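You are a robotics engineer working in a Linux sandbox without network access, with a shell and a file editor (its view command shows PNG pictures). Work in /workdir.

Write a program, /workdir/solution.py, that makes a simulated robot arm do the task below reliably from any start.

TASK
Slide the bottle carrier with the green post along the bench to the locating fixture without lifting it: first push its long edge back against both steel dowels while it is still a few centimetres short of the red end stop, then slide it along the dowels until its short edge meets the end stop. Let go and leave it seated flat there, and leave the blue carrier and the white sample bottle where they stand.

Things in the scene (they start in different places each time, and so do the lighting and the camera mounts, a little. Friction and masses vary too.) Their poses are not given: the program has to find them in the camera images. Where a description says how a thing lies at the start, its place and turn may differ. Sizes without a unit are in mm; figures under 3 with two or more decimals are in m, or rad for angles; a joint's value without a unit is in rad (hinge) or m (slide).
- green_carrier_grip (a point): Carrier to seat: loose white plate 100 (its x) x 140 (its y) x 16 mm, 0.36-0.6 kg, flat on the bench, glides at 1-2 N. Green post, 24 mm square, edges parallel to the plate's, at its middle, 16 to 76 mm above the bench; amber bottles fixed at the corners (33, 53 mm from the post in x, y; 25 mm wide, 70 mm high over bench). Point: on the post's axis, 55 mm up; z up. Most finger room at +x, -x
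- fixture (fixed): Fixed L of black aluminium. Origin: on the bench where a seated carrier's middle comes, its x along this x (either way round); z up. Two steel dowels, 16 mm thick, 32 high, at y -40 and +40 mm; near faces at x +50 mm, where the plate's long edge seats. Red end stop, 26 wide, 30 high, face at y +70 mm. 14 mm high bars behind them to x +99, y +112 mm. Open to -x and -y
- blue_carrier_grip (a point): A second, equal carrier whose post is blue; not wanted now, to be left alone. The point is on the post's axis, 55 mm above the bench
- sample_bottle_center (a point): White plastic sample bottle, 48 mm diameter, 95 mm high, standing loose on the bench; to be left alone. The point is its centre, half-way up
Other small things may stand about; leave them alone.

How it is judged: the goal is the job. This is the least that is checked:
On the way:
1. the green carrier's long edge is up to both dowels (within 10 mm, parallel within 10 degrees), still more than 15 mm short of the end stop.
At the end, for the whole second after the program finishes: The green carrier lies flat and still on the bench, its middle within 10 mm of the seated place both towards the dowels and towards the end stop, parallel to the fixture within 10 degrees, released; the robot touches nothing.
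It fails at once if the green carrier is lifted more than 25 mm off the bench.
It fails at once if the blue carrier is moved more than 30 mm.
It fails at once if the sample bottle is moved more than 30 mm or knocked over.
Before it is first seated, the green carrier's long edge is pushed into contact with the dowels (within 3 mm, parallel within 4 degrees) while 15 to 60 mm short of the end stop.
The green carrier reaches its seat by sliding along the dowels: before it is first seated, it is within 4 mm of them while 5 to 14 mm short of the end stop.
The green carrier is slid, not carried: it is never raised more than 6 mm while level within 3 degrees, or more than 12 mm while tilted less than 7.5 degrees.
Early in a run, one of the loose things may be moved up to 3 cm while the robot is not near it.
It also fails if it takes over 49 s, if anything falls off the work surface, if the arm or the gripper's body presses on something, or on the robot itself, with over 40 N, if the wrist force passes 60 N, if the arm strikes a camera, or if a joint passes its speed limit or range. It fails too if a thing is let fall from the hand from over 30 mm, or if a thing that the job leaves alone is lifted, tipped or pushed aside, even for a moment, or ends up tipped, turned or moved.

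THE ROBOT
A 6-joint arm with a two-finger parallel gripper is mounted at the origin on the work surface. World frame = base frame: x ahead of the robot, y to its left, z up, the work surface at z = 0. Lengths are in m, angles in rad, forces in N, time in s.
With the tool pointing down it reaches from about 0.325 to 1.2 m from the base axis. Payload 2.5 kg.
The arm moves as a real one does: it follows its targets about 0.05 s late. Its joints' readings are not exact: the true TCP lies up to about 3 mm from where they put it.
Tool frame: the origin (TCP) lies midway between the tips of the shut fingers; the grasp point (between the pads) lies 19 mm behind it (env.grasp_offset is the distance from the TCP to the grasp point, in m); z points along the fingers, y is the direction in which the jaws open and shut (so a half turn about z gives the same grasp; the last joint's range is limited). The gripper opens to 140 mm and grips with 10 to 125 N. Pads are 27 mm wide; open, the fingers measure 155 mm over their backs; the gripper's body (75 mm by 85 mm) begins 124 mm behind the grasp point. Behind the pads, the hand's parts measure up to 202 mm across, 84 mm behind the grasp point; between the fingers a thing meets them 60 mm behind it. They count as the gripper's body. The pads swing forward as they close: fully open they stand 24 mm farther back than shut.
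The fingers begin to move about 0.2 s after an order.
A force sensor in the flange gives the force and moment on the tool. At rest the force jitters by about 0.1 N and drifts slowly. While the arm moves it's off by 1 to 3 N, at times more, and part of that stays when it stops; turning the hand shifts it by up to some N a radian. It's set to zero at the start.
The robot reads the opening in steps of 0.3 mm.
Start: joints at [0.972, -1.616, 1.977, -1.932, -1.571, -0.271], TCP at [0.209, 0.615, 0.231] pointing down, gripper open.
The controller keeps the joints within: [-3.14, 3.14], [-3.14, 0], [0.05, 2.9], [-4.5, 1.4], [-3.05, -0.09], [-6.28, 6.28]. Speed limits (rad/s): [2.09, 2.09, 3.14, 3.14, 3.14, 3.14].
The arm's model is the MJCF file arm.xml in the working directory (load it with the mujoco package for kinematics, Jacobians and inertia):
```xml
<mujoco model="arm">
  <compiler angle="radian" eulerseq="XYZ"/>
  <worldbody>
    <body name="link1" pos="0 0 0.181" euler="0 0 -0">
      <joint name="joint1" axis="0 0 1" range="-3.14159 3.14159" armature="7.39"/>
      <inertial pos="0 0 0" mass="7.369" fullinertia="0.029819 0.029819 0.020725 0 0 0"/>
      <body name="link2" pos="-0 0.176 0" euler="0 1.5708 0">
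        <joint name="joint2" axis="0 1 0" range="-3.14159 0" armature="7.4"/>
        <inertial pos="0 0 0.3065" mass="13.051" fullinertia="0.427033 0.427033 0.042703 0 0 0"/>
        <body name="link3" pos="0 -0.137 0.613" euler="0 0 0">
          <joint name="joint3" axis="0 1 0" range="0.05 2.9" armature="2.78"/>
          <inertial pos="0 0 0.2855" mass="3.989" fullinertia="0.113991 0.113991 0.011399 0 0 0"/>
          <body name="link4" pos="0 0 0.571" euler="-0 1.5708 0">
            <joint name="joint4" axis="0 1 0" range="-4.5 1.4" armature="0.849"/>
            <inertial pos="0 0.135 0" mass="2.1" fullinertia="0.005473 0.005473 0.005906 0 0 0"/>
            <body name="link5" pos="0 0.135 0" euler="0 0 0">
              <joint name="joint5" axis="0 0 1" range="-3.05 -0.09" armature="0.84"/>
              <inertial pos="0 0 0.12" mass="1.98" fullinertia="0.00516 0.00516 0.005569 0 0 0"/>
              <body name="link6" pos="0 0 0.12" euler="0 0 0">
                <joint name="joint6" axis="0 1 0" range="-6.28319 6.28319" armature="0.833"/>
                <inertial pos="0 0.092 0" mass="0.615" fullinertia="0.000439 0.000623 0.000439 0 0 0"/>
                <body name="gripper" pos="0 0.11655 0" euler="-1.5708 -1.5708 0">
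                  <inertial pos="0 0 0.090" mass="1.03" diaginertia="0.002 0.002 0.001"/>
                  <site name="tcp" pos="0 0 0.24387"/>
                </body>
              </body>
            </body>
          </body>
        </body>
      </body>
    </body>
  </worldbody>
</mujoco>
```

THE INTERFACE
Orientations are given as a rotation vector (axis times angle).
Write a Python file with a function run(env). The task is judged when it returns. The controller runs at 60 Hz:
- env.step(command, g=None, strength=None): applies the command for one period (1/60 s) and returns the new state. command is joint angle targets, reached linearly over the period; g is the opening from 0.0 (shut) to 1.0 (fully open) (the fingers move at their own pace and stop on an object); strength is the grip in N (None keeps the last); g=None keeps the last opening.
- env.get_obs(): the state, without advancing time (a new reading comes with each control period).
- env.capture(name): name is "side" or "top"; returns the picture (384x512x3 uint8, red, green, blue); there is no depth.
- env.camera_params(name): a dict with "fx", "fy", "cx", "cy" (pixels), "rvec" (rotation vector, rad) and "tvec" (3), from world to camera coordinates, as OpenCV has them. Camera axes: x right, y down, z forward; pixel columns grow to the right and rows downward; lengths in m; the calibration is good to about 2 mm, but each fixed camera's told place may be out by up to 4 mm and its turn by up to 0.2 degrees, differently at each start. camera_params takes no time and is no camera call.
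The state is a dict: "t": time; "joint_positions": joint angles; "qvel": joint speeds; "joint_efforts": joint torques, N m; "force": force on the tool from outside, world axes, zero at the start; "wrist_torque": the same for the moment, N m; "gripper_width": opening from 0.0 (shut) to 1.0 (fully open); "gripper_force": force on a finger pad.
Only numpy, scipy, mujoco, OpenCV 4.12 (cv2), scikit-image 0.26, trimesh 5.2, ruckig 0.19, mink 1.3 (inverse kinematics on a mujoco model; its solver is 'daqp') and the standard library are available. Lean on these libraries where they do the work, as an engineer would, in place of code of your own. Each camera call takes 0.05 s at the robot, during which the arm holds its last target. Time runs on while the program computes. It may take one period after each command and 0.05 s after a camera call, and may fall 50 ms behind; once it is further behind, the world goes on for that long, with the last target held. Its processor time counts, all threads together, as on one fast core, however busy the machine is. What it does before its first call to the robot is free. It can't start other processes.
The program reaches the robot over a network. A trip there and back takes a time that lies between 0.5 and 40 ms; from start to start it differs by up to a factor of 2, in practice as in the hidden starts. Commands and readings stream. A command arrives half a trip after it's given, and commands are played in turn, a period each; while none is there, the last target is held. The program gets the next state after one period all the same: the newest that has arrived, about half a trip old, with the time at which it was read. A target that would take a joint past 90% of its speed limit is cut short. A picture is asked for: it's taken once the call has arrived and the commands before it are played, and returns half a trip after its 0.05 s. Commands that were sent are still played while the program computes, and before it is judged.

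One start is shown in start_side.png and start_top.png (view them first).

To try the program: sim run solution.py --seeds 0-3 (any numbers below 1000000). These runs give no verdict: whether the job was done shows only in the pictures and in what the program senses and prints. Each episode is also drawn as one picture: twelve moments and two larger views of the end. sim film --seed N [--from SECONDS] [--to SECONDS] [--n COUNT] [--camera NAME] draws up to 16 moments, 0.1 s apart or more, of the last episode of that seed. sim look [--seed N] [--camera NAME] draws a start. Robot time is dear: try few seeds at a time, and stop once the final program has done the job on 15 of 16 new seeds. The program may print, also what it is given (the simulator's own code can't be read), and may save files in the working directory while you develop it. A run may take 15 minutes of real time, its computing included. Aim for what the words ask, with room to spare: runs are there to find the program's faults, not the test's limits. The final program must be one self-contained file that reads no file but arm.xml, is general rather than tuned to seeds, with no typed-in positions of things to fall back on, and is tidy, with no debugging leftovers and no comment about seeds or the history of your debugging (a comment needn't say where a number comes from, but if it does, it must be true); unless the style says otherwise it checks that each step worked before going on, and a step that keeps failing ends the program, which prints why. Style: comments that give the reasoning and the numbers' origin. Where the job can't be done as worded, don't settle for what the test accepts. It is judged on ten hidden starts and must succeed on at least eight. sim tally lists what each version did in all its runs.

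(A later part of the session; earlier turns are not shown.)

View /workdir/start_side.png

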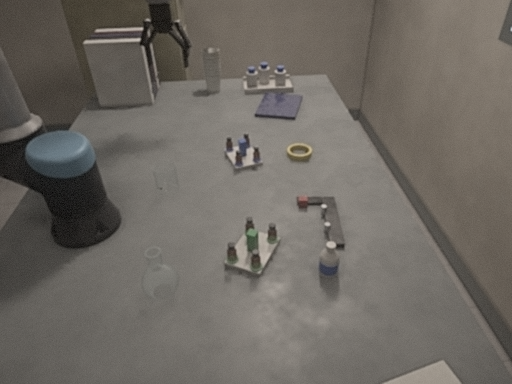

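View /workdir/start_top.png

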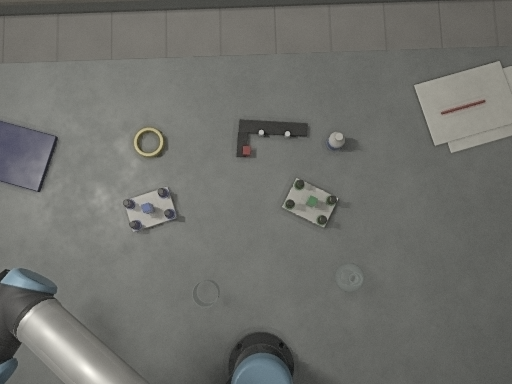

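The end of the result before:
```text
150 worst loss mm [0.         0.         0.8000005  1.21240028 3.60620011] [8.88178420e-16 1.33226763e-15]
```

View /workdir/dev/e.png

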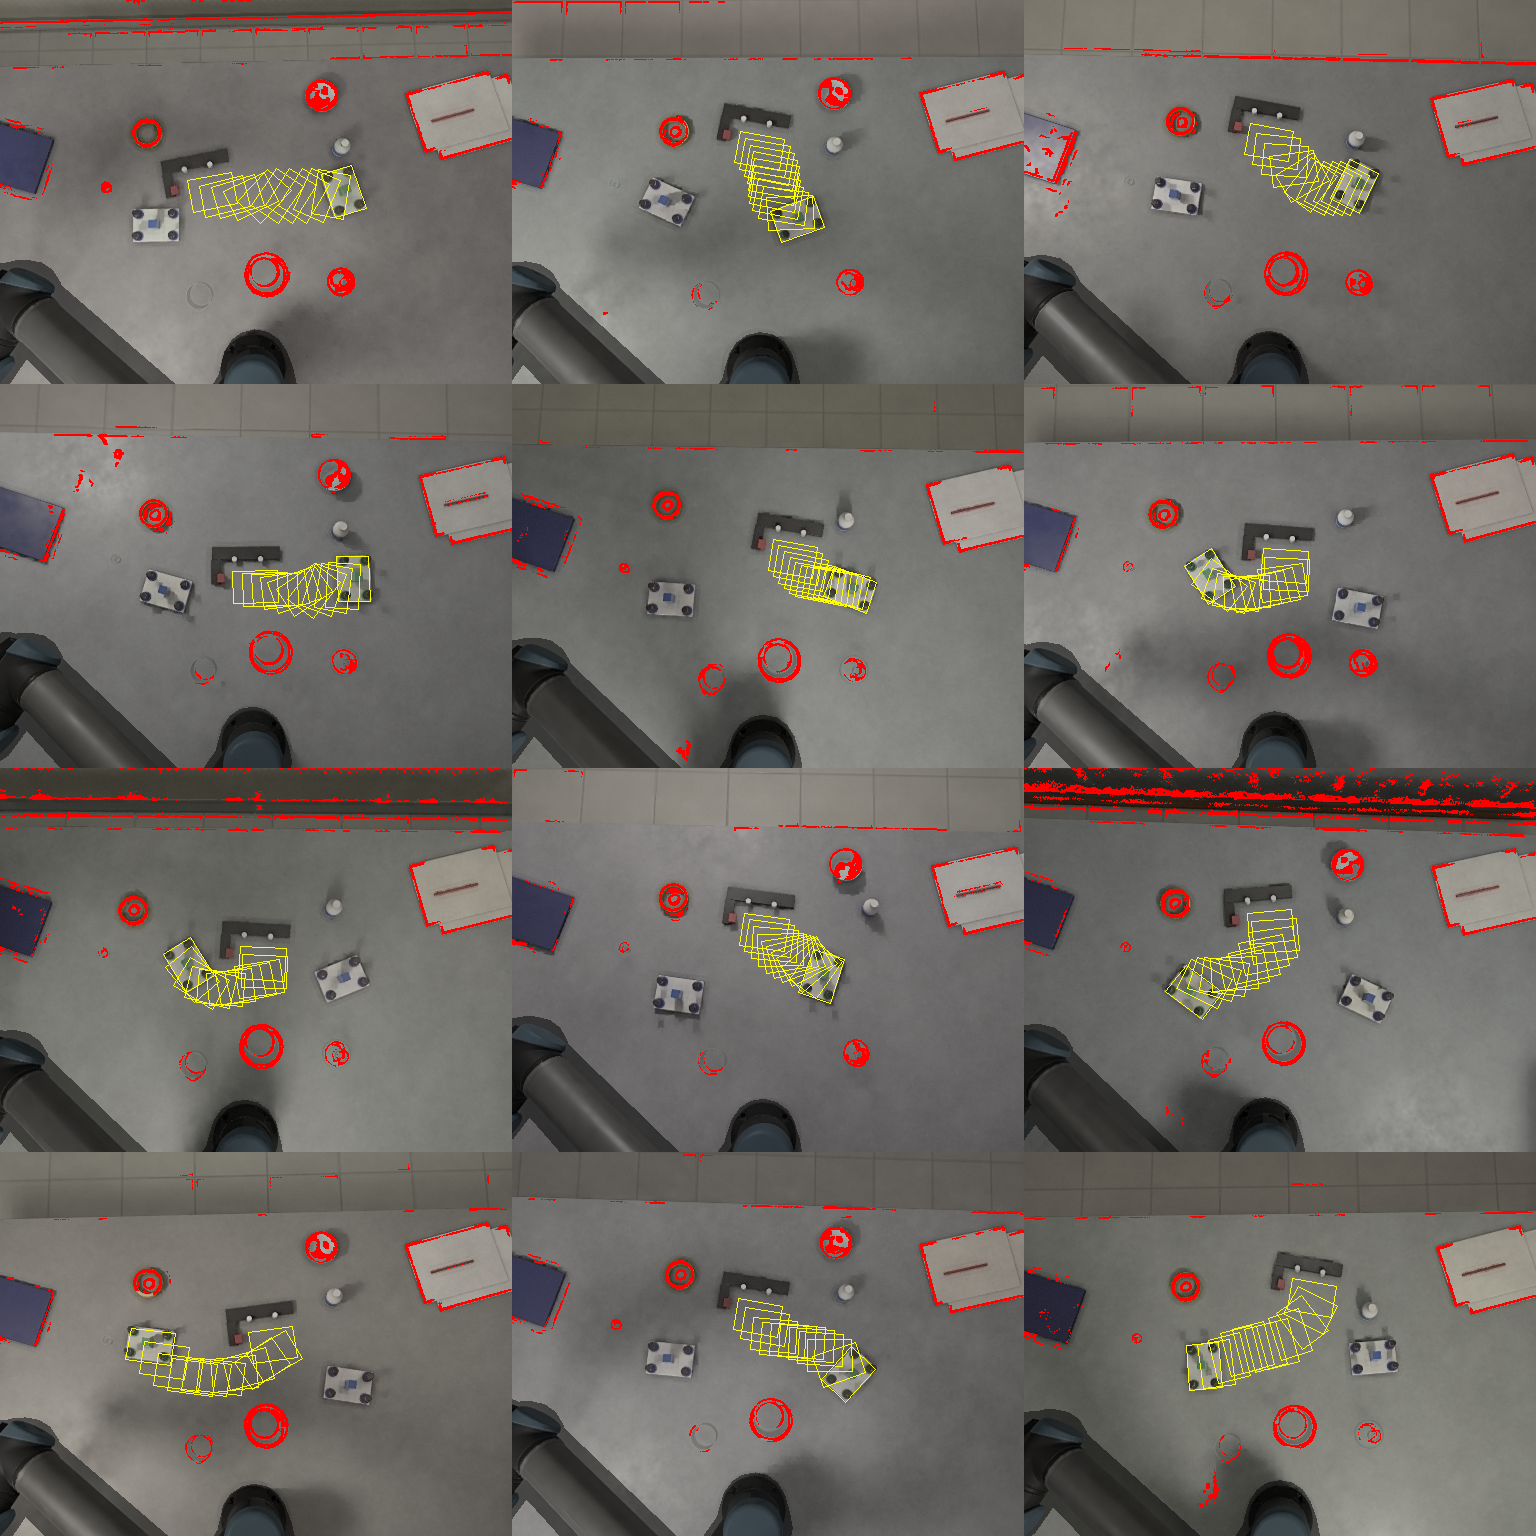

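```bash
cd /workdir; for k in check_seated push_to_dowels; do cat solution.py > dev/inj_$k.py; cat >> dev/inj_$k.py <<E

_f=$k;_n=[]
def $k(*a):
    r=_f(*a)
    if not _n: _n.append(1); raise Failure('injected')
    return r
E
sed 's/TRUTH=True/TRUTH=False/' dev/h.py >> dev/inj_$k.py; done
sim run dev/inj_check_seated.py --seeds 0; sim run dev/inj_push_to_dowels.py --seeds 3; awk 'length>110{print FILENAME": "FNR": "length}' solution.py; sed -n '245,500p' solution.py
```

```text
seed 0: ran (43.55 s, 1.61 s of it while the program computed)
  peaks (forces smoothed over 0.04 s; joint_speed as a share of its limit): {'wrist_N': 27.56, 'joint_speed': 0.42}
  printed:
      update t=6.4 green carrier True [  2.81 -16.52  -0.  ]
       staging seen [-23.58 -23.34   0.77] vis [0.0, 0.71]
       push_to_dowels [  0.1  -24.02  -0.82] [6.39 1.2 ]
       slide_to_stop [ 0.45  0.16 -0.84] [ 7.89 12.63]
       travel along dowels 24.2
    Trying again: injected.
       staging seen [-23.77 -23.54   0.7 ] vis [0.0, 0.7]
       push_to_dowels [ -0.09 -24.03  -0.7 ] [6.64 1.11]
       slide_to_stop [ 0.18  0.29 -0.73] [ 8.07 12.59]
       travel along dowels 24.3
    Seated: seen -0.1, -0.5 mm and -0.4 deg from the seat.
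      done t=42.2 grip_p@5.8 slide_@11.3 plan_s@11.7 line_u@15.2 push_t@16.4 slide_@19.6 ease_o@22.9 releas@23.7 releas@25.8 grip_p@25.8 line_u@31.7 push_t@32.8 slide_@36.0 ease_o@39.4 releas@40.2
seed 0 drawn, picture: /workdir/pics/film_23_0.png
1 run
seed 3: ran (34.7 s, 1.57 s of it while the program computed)
  peaks (forces smoothed over 0.04 s; joint_speed as a share of its limit): {'wrist_N': 16.76, 'joint_speed': 0.35}
  printed:
      update t=6.9 green carrier True [20.72 -8.19 -0.09]
       staging seen [-23.09 -24.6    0.2 ] vis [0.0, 0.7]
    Trying again: injected.
       staging seen [-23.45 -24.22   0.5 ] vis [0.0, 0.7]
       push_to_dowels [  1.21 -24.14  -0.41] [6.52 1.  ]
       slide_to_stop [ 1.4   0.86 -0.43] [ 8.38 12.89]
       travel along dowels 25.0
    Seated: seen +0.2, +0.1 mm and +0.3 deg from the seat.
      done t=33.4 grip_p@6.3 slide_@11.9 plan_s@12.2 line_u@16.8 push_t@17.9 line_u@22.5 push_t@23.6 slide_@27.1 ease_o@30.6 releas@31.4
seed 3 drawn, picture: /workdir/pics/film_24_3.png
1 run
solution.py: 625: 111


def refine(view, model, pose, turns=True):
    """Sub-pixel pose: (share of the picture's outlines that the model explains, pose).

    The picture is taken as a sum of the faces' coverages times unknown colours, so
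    the light does not matter. Gauss-Newton on the pose with the colours eliminated,
    and Cauchy weights against shadows and neighbours.
    """
    scale = 4
    pose, faces = np.array(pose, float), {}
    box = view.window(corners(model, pose), 9)
    h, w = box[3] - box[1], box[2] - box[0]
    cell = np.arange(h * w).reshape(h, w).repeat(scale, 0).repeat(scale, 1)
    # Undo the gamma: blur mixes light, and bright faces would otherwise seem too large.
    picture = band_pass(128 * (crop(view.image, box) / 128) ** 2.2)
    clear = cv2.erode(crop(view.clear, box), np.ones((3, 3))) > 0
    steps = np.diag([0.0015, 0.0015, 0.025])[:3 if turns else 2]    # about half a pixel each

    def soften(image):      # the lens's blur; 0.7 pixel suits both cameras' pictures
        return band_pass(cv2.GaussianBlur(image, (0, 0), 0.7))

    def painted(at, palette):
        labels = view.draw(model, at, box, scale, faces)
        image = cv2.LUT(cv2.merge([labels] * 3), palette[:, None])
        return soften(cv2.resize(image, (w, h), interpolation=cv2.INTER_AREA))

    for _ in range(12):
        labels = view.draw(model, pose, box, scale, faces)
        n = len(faces) + 1
        cover = np.bincount((cell * n + labels).ravel(), minlength=h * w * n)
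        cover = cover.reshape(h, w, n).astype(np.float32) / scale ** 2
        used = clear & (cv2.dilate(np.uint8(cover[..., 0] < 1), np.ones((5, 5))) > 0)
        if used.sum() < 50:
            return 0.0, pose
        basis, seen = soften(cover)[used][:, 1:], picture[used]
        weight = np.ones((len(seen), 1))
        for _ in range(2):
            root = np.sqrt(weight)
            solver = np.linalg.solve(basis.T @ (weight * basis) + 0.01 * np.eye(n - 1), (weight * basis).T)
            colours = solver @ seen
            error = seen - basis @ colours
            size = np.linalg.norm(error, axis=1, keepdims=True)
            weight = 1 / (1 + (size / (3 * np.median(size) + 1e-6)) ** 2)
        palette = np.zeros((256, 3), np.float32)
        palette[1:n] = colours
        slopes = [(painted(pose + s, palette) - painted(pose - s, palette))[used] / 2 for s in steps]
        # Only what a change of colours could not mimic says anything about the pose.
        slopes = np.array([(root * (s - basis @ (solver @ s))).ravel() for s in slopes])
        move = np.linalg.lstsq(slopes.T, (root * error).ravel(), rcond=None)[0]
        pose += np.clip(move, -2, 2) @ steps
        if np.abs(move).max() < 0.05:
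            break
    return 1 - np.sum(error ** 2) / np.sum(seen ** 2), pose


def candidates(view, name):
    """Likely (x, y) of a thing's telltale part (post, end stop, white cap) from above."""
    log = np.log(view.image + 10)
    r, g, b = np.moveaxis(log, 2, 0)
    # Cue, the part's height, its size in pixels, and how many to try (much else is white).
    cue, z, sigma, count = {"fixture": (r - np.maximum(g, b), 0.030, 2, 2),
                            "green carrier": (g - np.maximum(r, b), 0.076, 2, 2),
                            "blue carrier": (b - np.maximum(r, g), 0.076, 2, 3),
                            "sample bottle": (g, 0.070, 4, 12)}[name]
    blobs = cv2.GaussianBlur(cue, (0, 0), sigma) - cv2.GaussianBlur(cue, (0, 0), 3 * sigma)
    peaks = peak_local_max(blobs * view.clear, min_distance=6, num_peaks=40)
    places = [view.locate(p[::-1], z) for p in peaks]
    return [p for p in places if REACH[0] < np.linalg.norm(p) < REACH[1]][:count]


# In sample pictures right fits explained about 0.5 to 0.85 of the outlines, wrong ones mostly under 0.3.
MIN_FIT, SURE_FIT = 0.40, 0.50
LEFT_ALONE = ("blue carrier", "sample bottle")
MAY_MOVE = 0.030        # how far a loose thing may be moved early in a run


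def has_turn(name):
    return len(YAWS[name]) > 1


def track(view, name, guess, radius, yaw_steps=(0,)):
    """A thing's pose near a guess, or None if it is hidden or does not fit there."""
    model = MODELS[name]
    if share_visible(view, model, guess) < 0.55:
        return None
    _, match = search(view, model, guess[:2], guess[2] + np.radians(yaw_steps), radius)
    fit, pose = max((refine(view, model, start, has_turn(name)) for start in (guess, match)),
                    key=lambda f: f[0])
    return pose if fit > MIN_FIT else None


def detect(views, name):
    """Find a thing anywhere within reach: its pose according to each camera."""
    top, model = views["top"], MODELS[name]
    guesses = []
    for xy in candidates(top, name):
        if name == "fixture":       # the candidate is the end stop, off the origin
            stop = model[-1].outline.mean(0)
            guesses.append(max((search(top, model, xy - rot(yaw) @ stop, [yaw], 0.012)
                                for yaw in YAWS[name]), key=lambda g: g[0]))
        else:
            guesses.append(search(top, model, xy, YAWS[name], 0.015))
    from_above = []
    for _, guess in sorted(guesses, key=lambda g: -g[0]):
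        fit, above = refine(top, model, guess, has_turn(name))
        # Each camera's told pose may be out by 4 mm and 0.2 degrees: about 20 mm between the two.
        beside = track(views["side"], name, above, 0.020) if fit > MIN_FIT else None
        if beside is not None and np.linalg.norm((above - beside)[:2]) < 0.025:
            return {"top": above, "side": beside}
        if fit > SURE_FIT:
            from_above.append(above)
    if from_above and name in LEFT_ALONE:       # hidden from the side; one camera does for avoiding it
        return {camera: from_above[0] for camera in CAMERAS}
    raise Failure(f"cannot find the {name}")


def find_clutter(view, poses):
    """Bench points (x, y) covered by things that have no model, clear glass included.

    Such a thing has sharp outlines and is brighter than the bench, or far darker.
    Shadows are only a little darker, and glare has no sharp outline.
    """
    known = 1 - view.clear
    for name, pose in poses.items():
        for part in MODELS[name]:
            fill(known, view.project(corners([part], pose)), 1)
    # A rim of 9 pixels (27 mm) takes in their contact shadows, which have a bright fringe.
    from_known = ndimage.distance_transform_edt(known == 0)
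    known = from_known <= 9
    # The bench's local colour: a median, with the known things painted out first.
    picture = view.image.astype(np.uint8)
    bench = cv2.medianBlur(np.where(known[..., None], cv2.medianBlur(picture, 101), picture), 31)
    log = cv2.GaussianBlur(np.log(view.image + 10), (0, 0), 0.5)
    contrast = (log - np.log(bench + 10.0)).max(axis=2)
    slope = np.hypot(*(cv2.Sobel(log.mean(axis=2), cv2.CV_32F, *d) / 8 for d in ((1, 0), (0, 1))))
    # Thresholds set on sample pictures, just above the bench's own mottling.
    sharp = cv2.dilate(slope, np.ones((3, 3))) > 0.023
    # The known things' cast shadows (up to 35 pixels long) are fringed too, the more so the darker.
    fringe = 0.5 * np.maximum(-cv2.erode(contrast, np.ones((9, 9))), 0) * (from_known < 35)
    marks = sharp & ((contrast > 0.03 + fringe) | (contrast < -0.6)) & ~known
    groups, _ = ndimage.label(cv2.dilate(np.uint8(marks), np.ones((3, 3))))
    marks &= np.bincount(groups[marks], minlength=groups.max() + 1)[groups] >= 12    # no specks
    return np.array([view.locate(p[::-1], 0.0) for p in np.argwhere(marks)]).reshape(-1, 2)


class Scene:
    """Where things stand. Each camera's own estimates are kept apart: its mounting
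    error cancels in differences between them, and is halved in the mean over cameras."""

    def __init__(self, views):
        self.seen = {name: detect(views, name) for name in MODELS}
        self.clutter = find_clutter(views["top"], {n: s["top"] for n, s in self.seen.items()})

    def pose(self, name):
        return np.mean([self.seen[name][c] for c in CAMERAS], axis=0)

    def update(self, views, name):
        """Follow a loose thing that may have been moved; False if unseen."""
        old = self.seen[name]
        turns = (-20, -10, 0, 10, 20) if has_turn(name) else (0,)
        found = {c: track(views[c], name, old[c], 1.2 * MAY_MOVE, turns) for c in CAMERAS}
        shifts = [pose - old[c] for c, pose in found.items() if pose is not None]
        if shifts:
            self.seen[name] = {c: old[c] + np.mean(shifts, axis=0) for c in CAMERAS}
        return bool(shifts)

    def footprint(self, name):
        """The outlines with which a thing stands on the bench."""
        return [to_world(self.pose(name), part.outline) for part in MODELS[name] if part.z0 == 0]

    def doubt(self, name):
        """Mark as clutter everywhere that a thing now hidden might have been moved to."""
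        self.clutter = np.vstack([self.clutter] + [rim(outline) + move for outline in self.footprint(name)
                                                   for move in circle(0, 0, MAY_MOVE)])

    def green_in_fixture(self, views, expected):
        """The green carrier's pose in the fixture's frame, or None if it is not seen."""
        found = []
        for camera, fixture in self.seen["fixture"].items():
            pose = track(views[camera], "green carrier", compose(fixture, expected), 0.020)
            if pose is not None:
                found.append(relative(fixture, pose))
        if not found:
            return None
        pose = np.mean(found, axis=0)
        self.seen["green carrier"] = {c: compose(f, pose) for c, f in self.seen["fixture"].items()}
        return pose


# ---------------------------------------------------------------- path planning

CELL, YAW_CELL = 0.010, np.radians(10)
MIN_CLEARANCE = 0.006       # about the error of the two cameras' mean
# Seen from above, the half-shut hand overhangs the plate. It passes over the modelled
# things (at most 95 mm high), but the clutter's height is unknown.
HAND = rectangle(-0.085, 0.085, -0.040, 0.040)


class DistanceMap:
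    """Distance on the bench to the nearest of some polygons or points."""
    STEP = 0.002

    def __init__(self, low, high, polygons=(), points=np.zeros((0, 2))):
        self.low = low
        free = np.ones(np.ceil((high - low) / self.STEP).astype(int), np.uint8)
        for polygon in polygons:
            fill(free, (polygon - low)[:, ::-1] / self.STEP, 0)
        inside = np.all((points > low) & (points < high - self.STEP), axis=1)
        free[tuple(np.round((points[inside] - low) / self.STEP).astype(int).T)] = 0
        self.distance = np.minimum(cv2.distanceTransform(free, cv2.DIST_L2, 5) * self.STEP, 1.0)

    def clearance(self, xy, yaw, body):
        """Least distance from the points `body`, placed at each xy (..., 2) with one yaw."""
        cells = (xy[..., None, :] + body @ rot(yaw).T - self.low) / self.STEP
        cells = np.clip((cells + 0.5).astype(int), 0, np.array(self.distance.shape) - 1)
        return self.distance[cells[..., 0], cells[..., 1]].min(axis=-1)


def plan_slide(scene, start, goal):
    """Smooth planar poses from start to goal (either way round) that keep well clear."""
    # The grid has a node at the start and 0.2 m to spare, to go round the fixture or a
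    # carrier. Its yaws span the nearest goal in either sense of turn.
    size = np.array([CELL, CELL, YAW_CELL])
    goal_yaws = start[2] + (goal[2] - start[2]) % np.pi - np.array([0, np.pi])
    origin = np.r_[np.minimum(start[:2], goal[:2]) - 0.20, goal_yaws[1] - 2 * YAW_CELL]
    origin = start - size * np.ceil((start - origin) / size)
    low, high = origin[:2], np.maximum(start[:2], goal[:2]) + 0.20
    things = DistanceMap(low - 0.1, high + 0.1, polygons=[
        outline for name in ("fixture", *LEFT_ALONE) for outline in scene.footprint(name)])
    clutter = DistanceMap(low - 0.1, high + 0.1, points=scene.clutter)
    plate = rim(PLATE)
    plate_and_hand = np.vstack([rim(PLATE, 0.02), rim(HAND, 0.02)])

    xy = np.stack(np.meshgrid(*(np.arange(a, b, CELL) for a, b in zip(low, high)), indexing="ij"), -1)
    layers = []
    for k in range(18):
        yaw = origin[2] + k * YAW_CELL
        near, other = things.clearance(xy, yaw, plate), clutter.clearance(xy, yaw, plate_and_hand)
        # The cost climbs steeply within 3 cm, several times the cameras' error. Clutter
        # is dear but not forbidden, as a mark may be a mere reflection.
        cost = 1 + (0.030 / np.maximum(near, 0.001)) ** 3 + (0.035 / np.maximum(other, 0.008)) ** 3
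        layers.append(np.where((near > 0) & (np.linalg.norm(xy, axis=-1) > REACH[0]), cost, np.inf))
    costs = np.stack([layers[k % 18] for k in range(25)], axis=-1)      # repeats every half turn

    def index(pose):
        return tuple(np.round((pose - origin) / size).astype(int))

    goals = [np.r_[goal[:2], yaw] for yaw in goal_yaws]
    graph = MCP_Geometric(costs)
    totals, _ = graph.find_costs([index(start)], [index(g) for g in goals], find_all_ends=False)
    goal = min(goals, key=lambda g: totals[index(g)])
    if not np.isfinite(totals[index(goal)]):
        raise Failure("there is no free way to the fixture")
    nodes = origin + size * np.array(graph.traceback(index(goal)))
    nodes = np.vstack([start, nodes[1:-1], goal])
```

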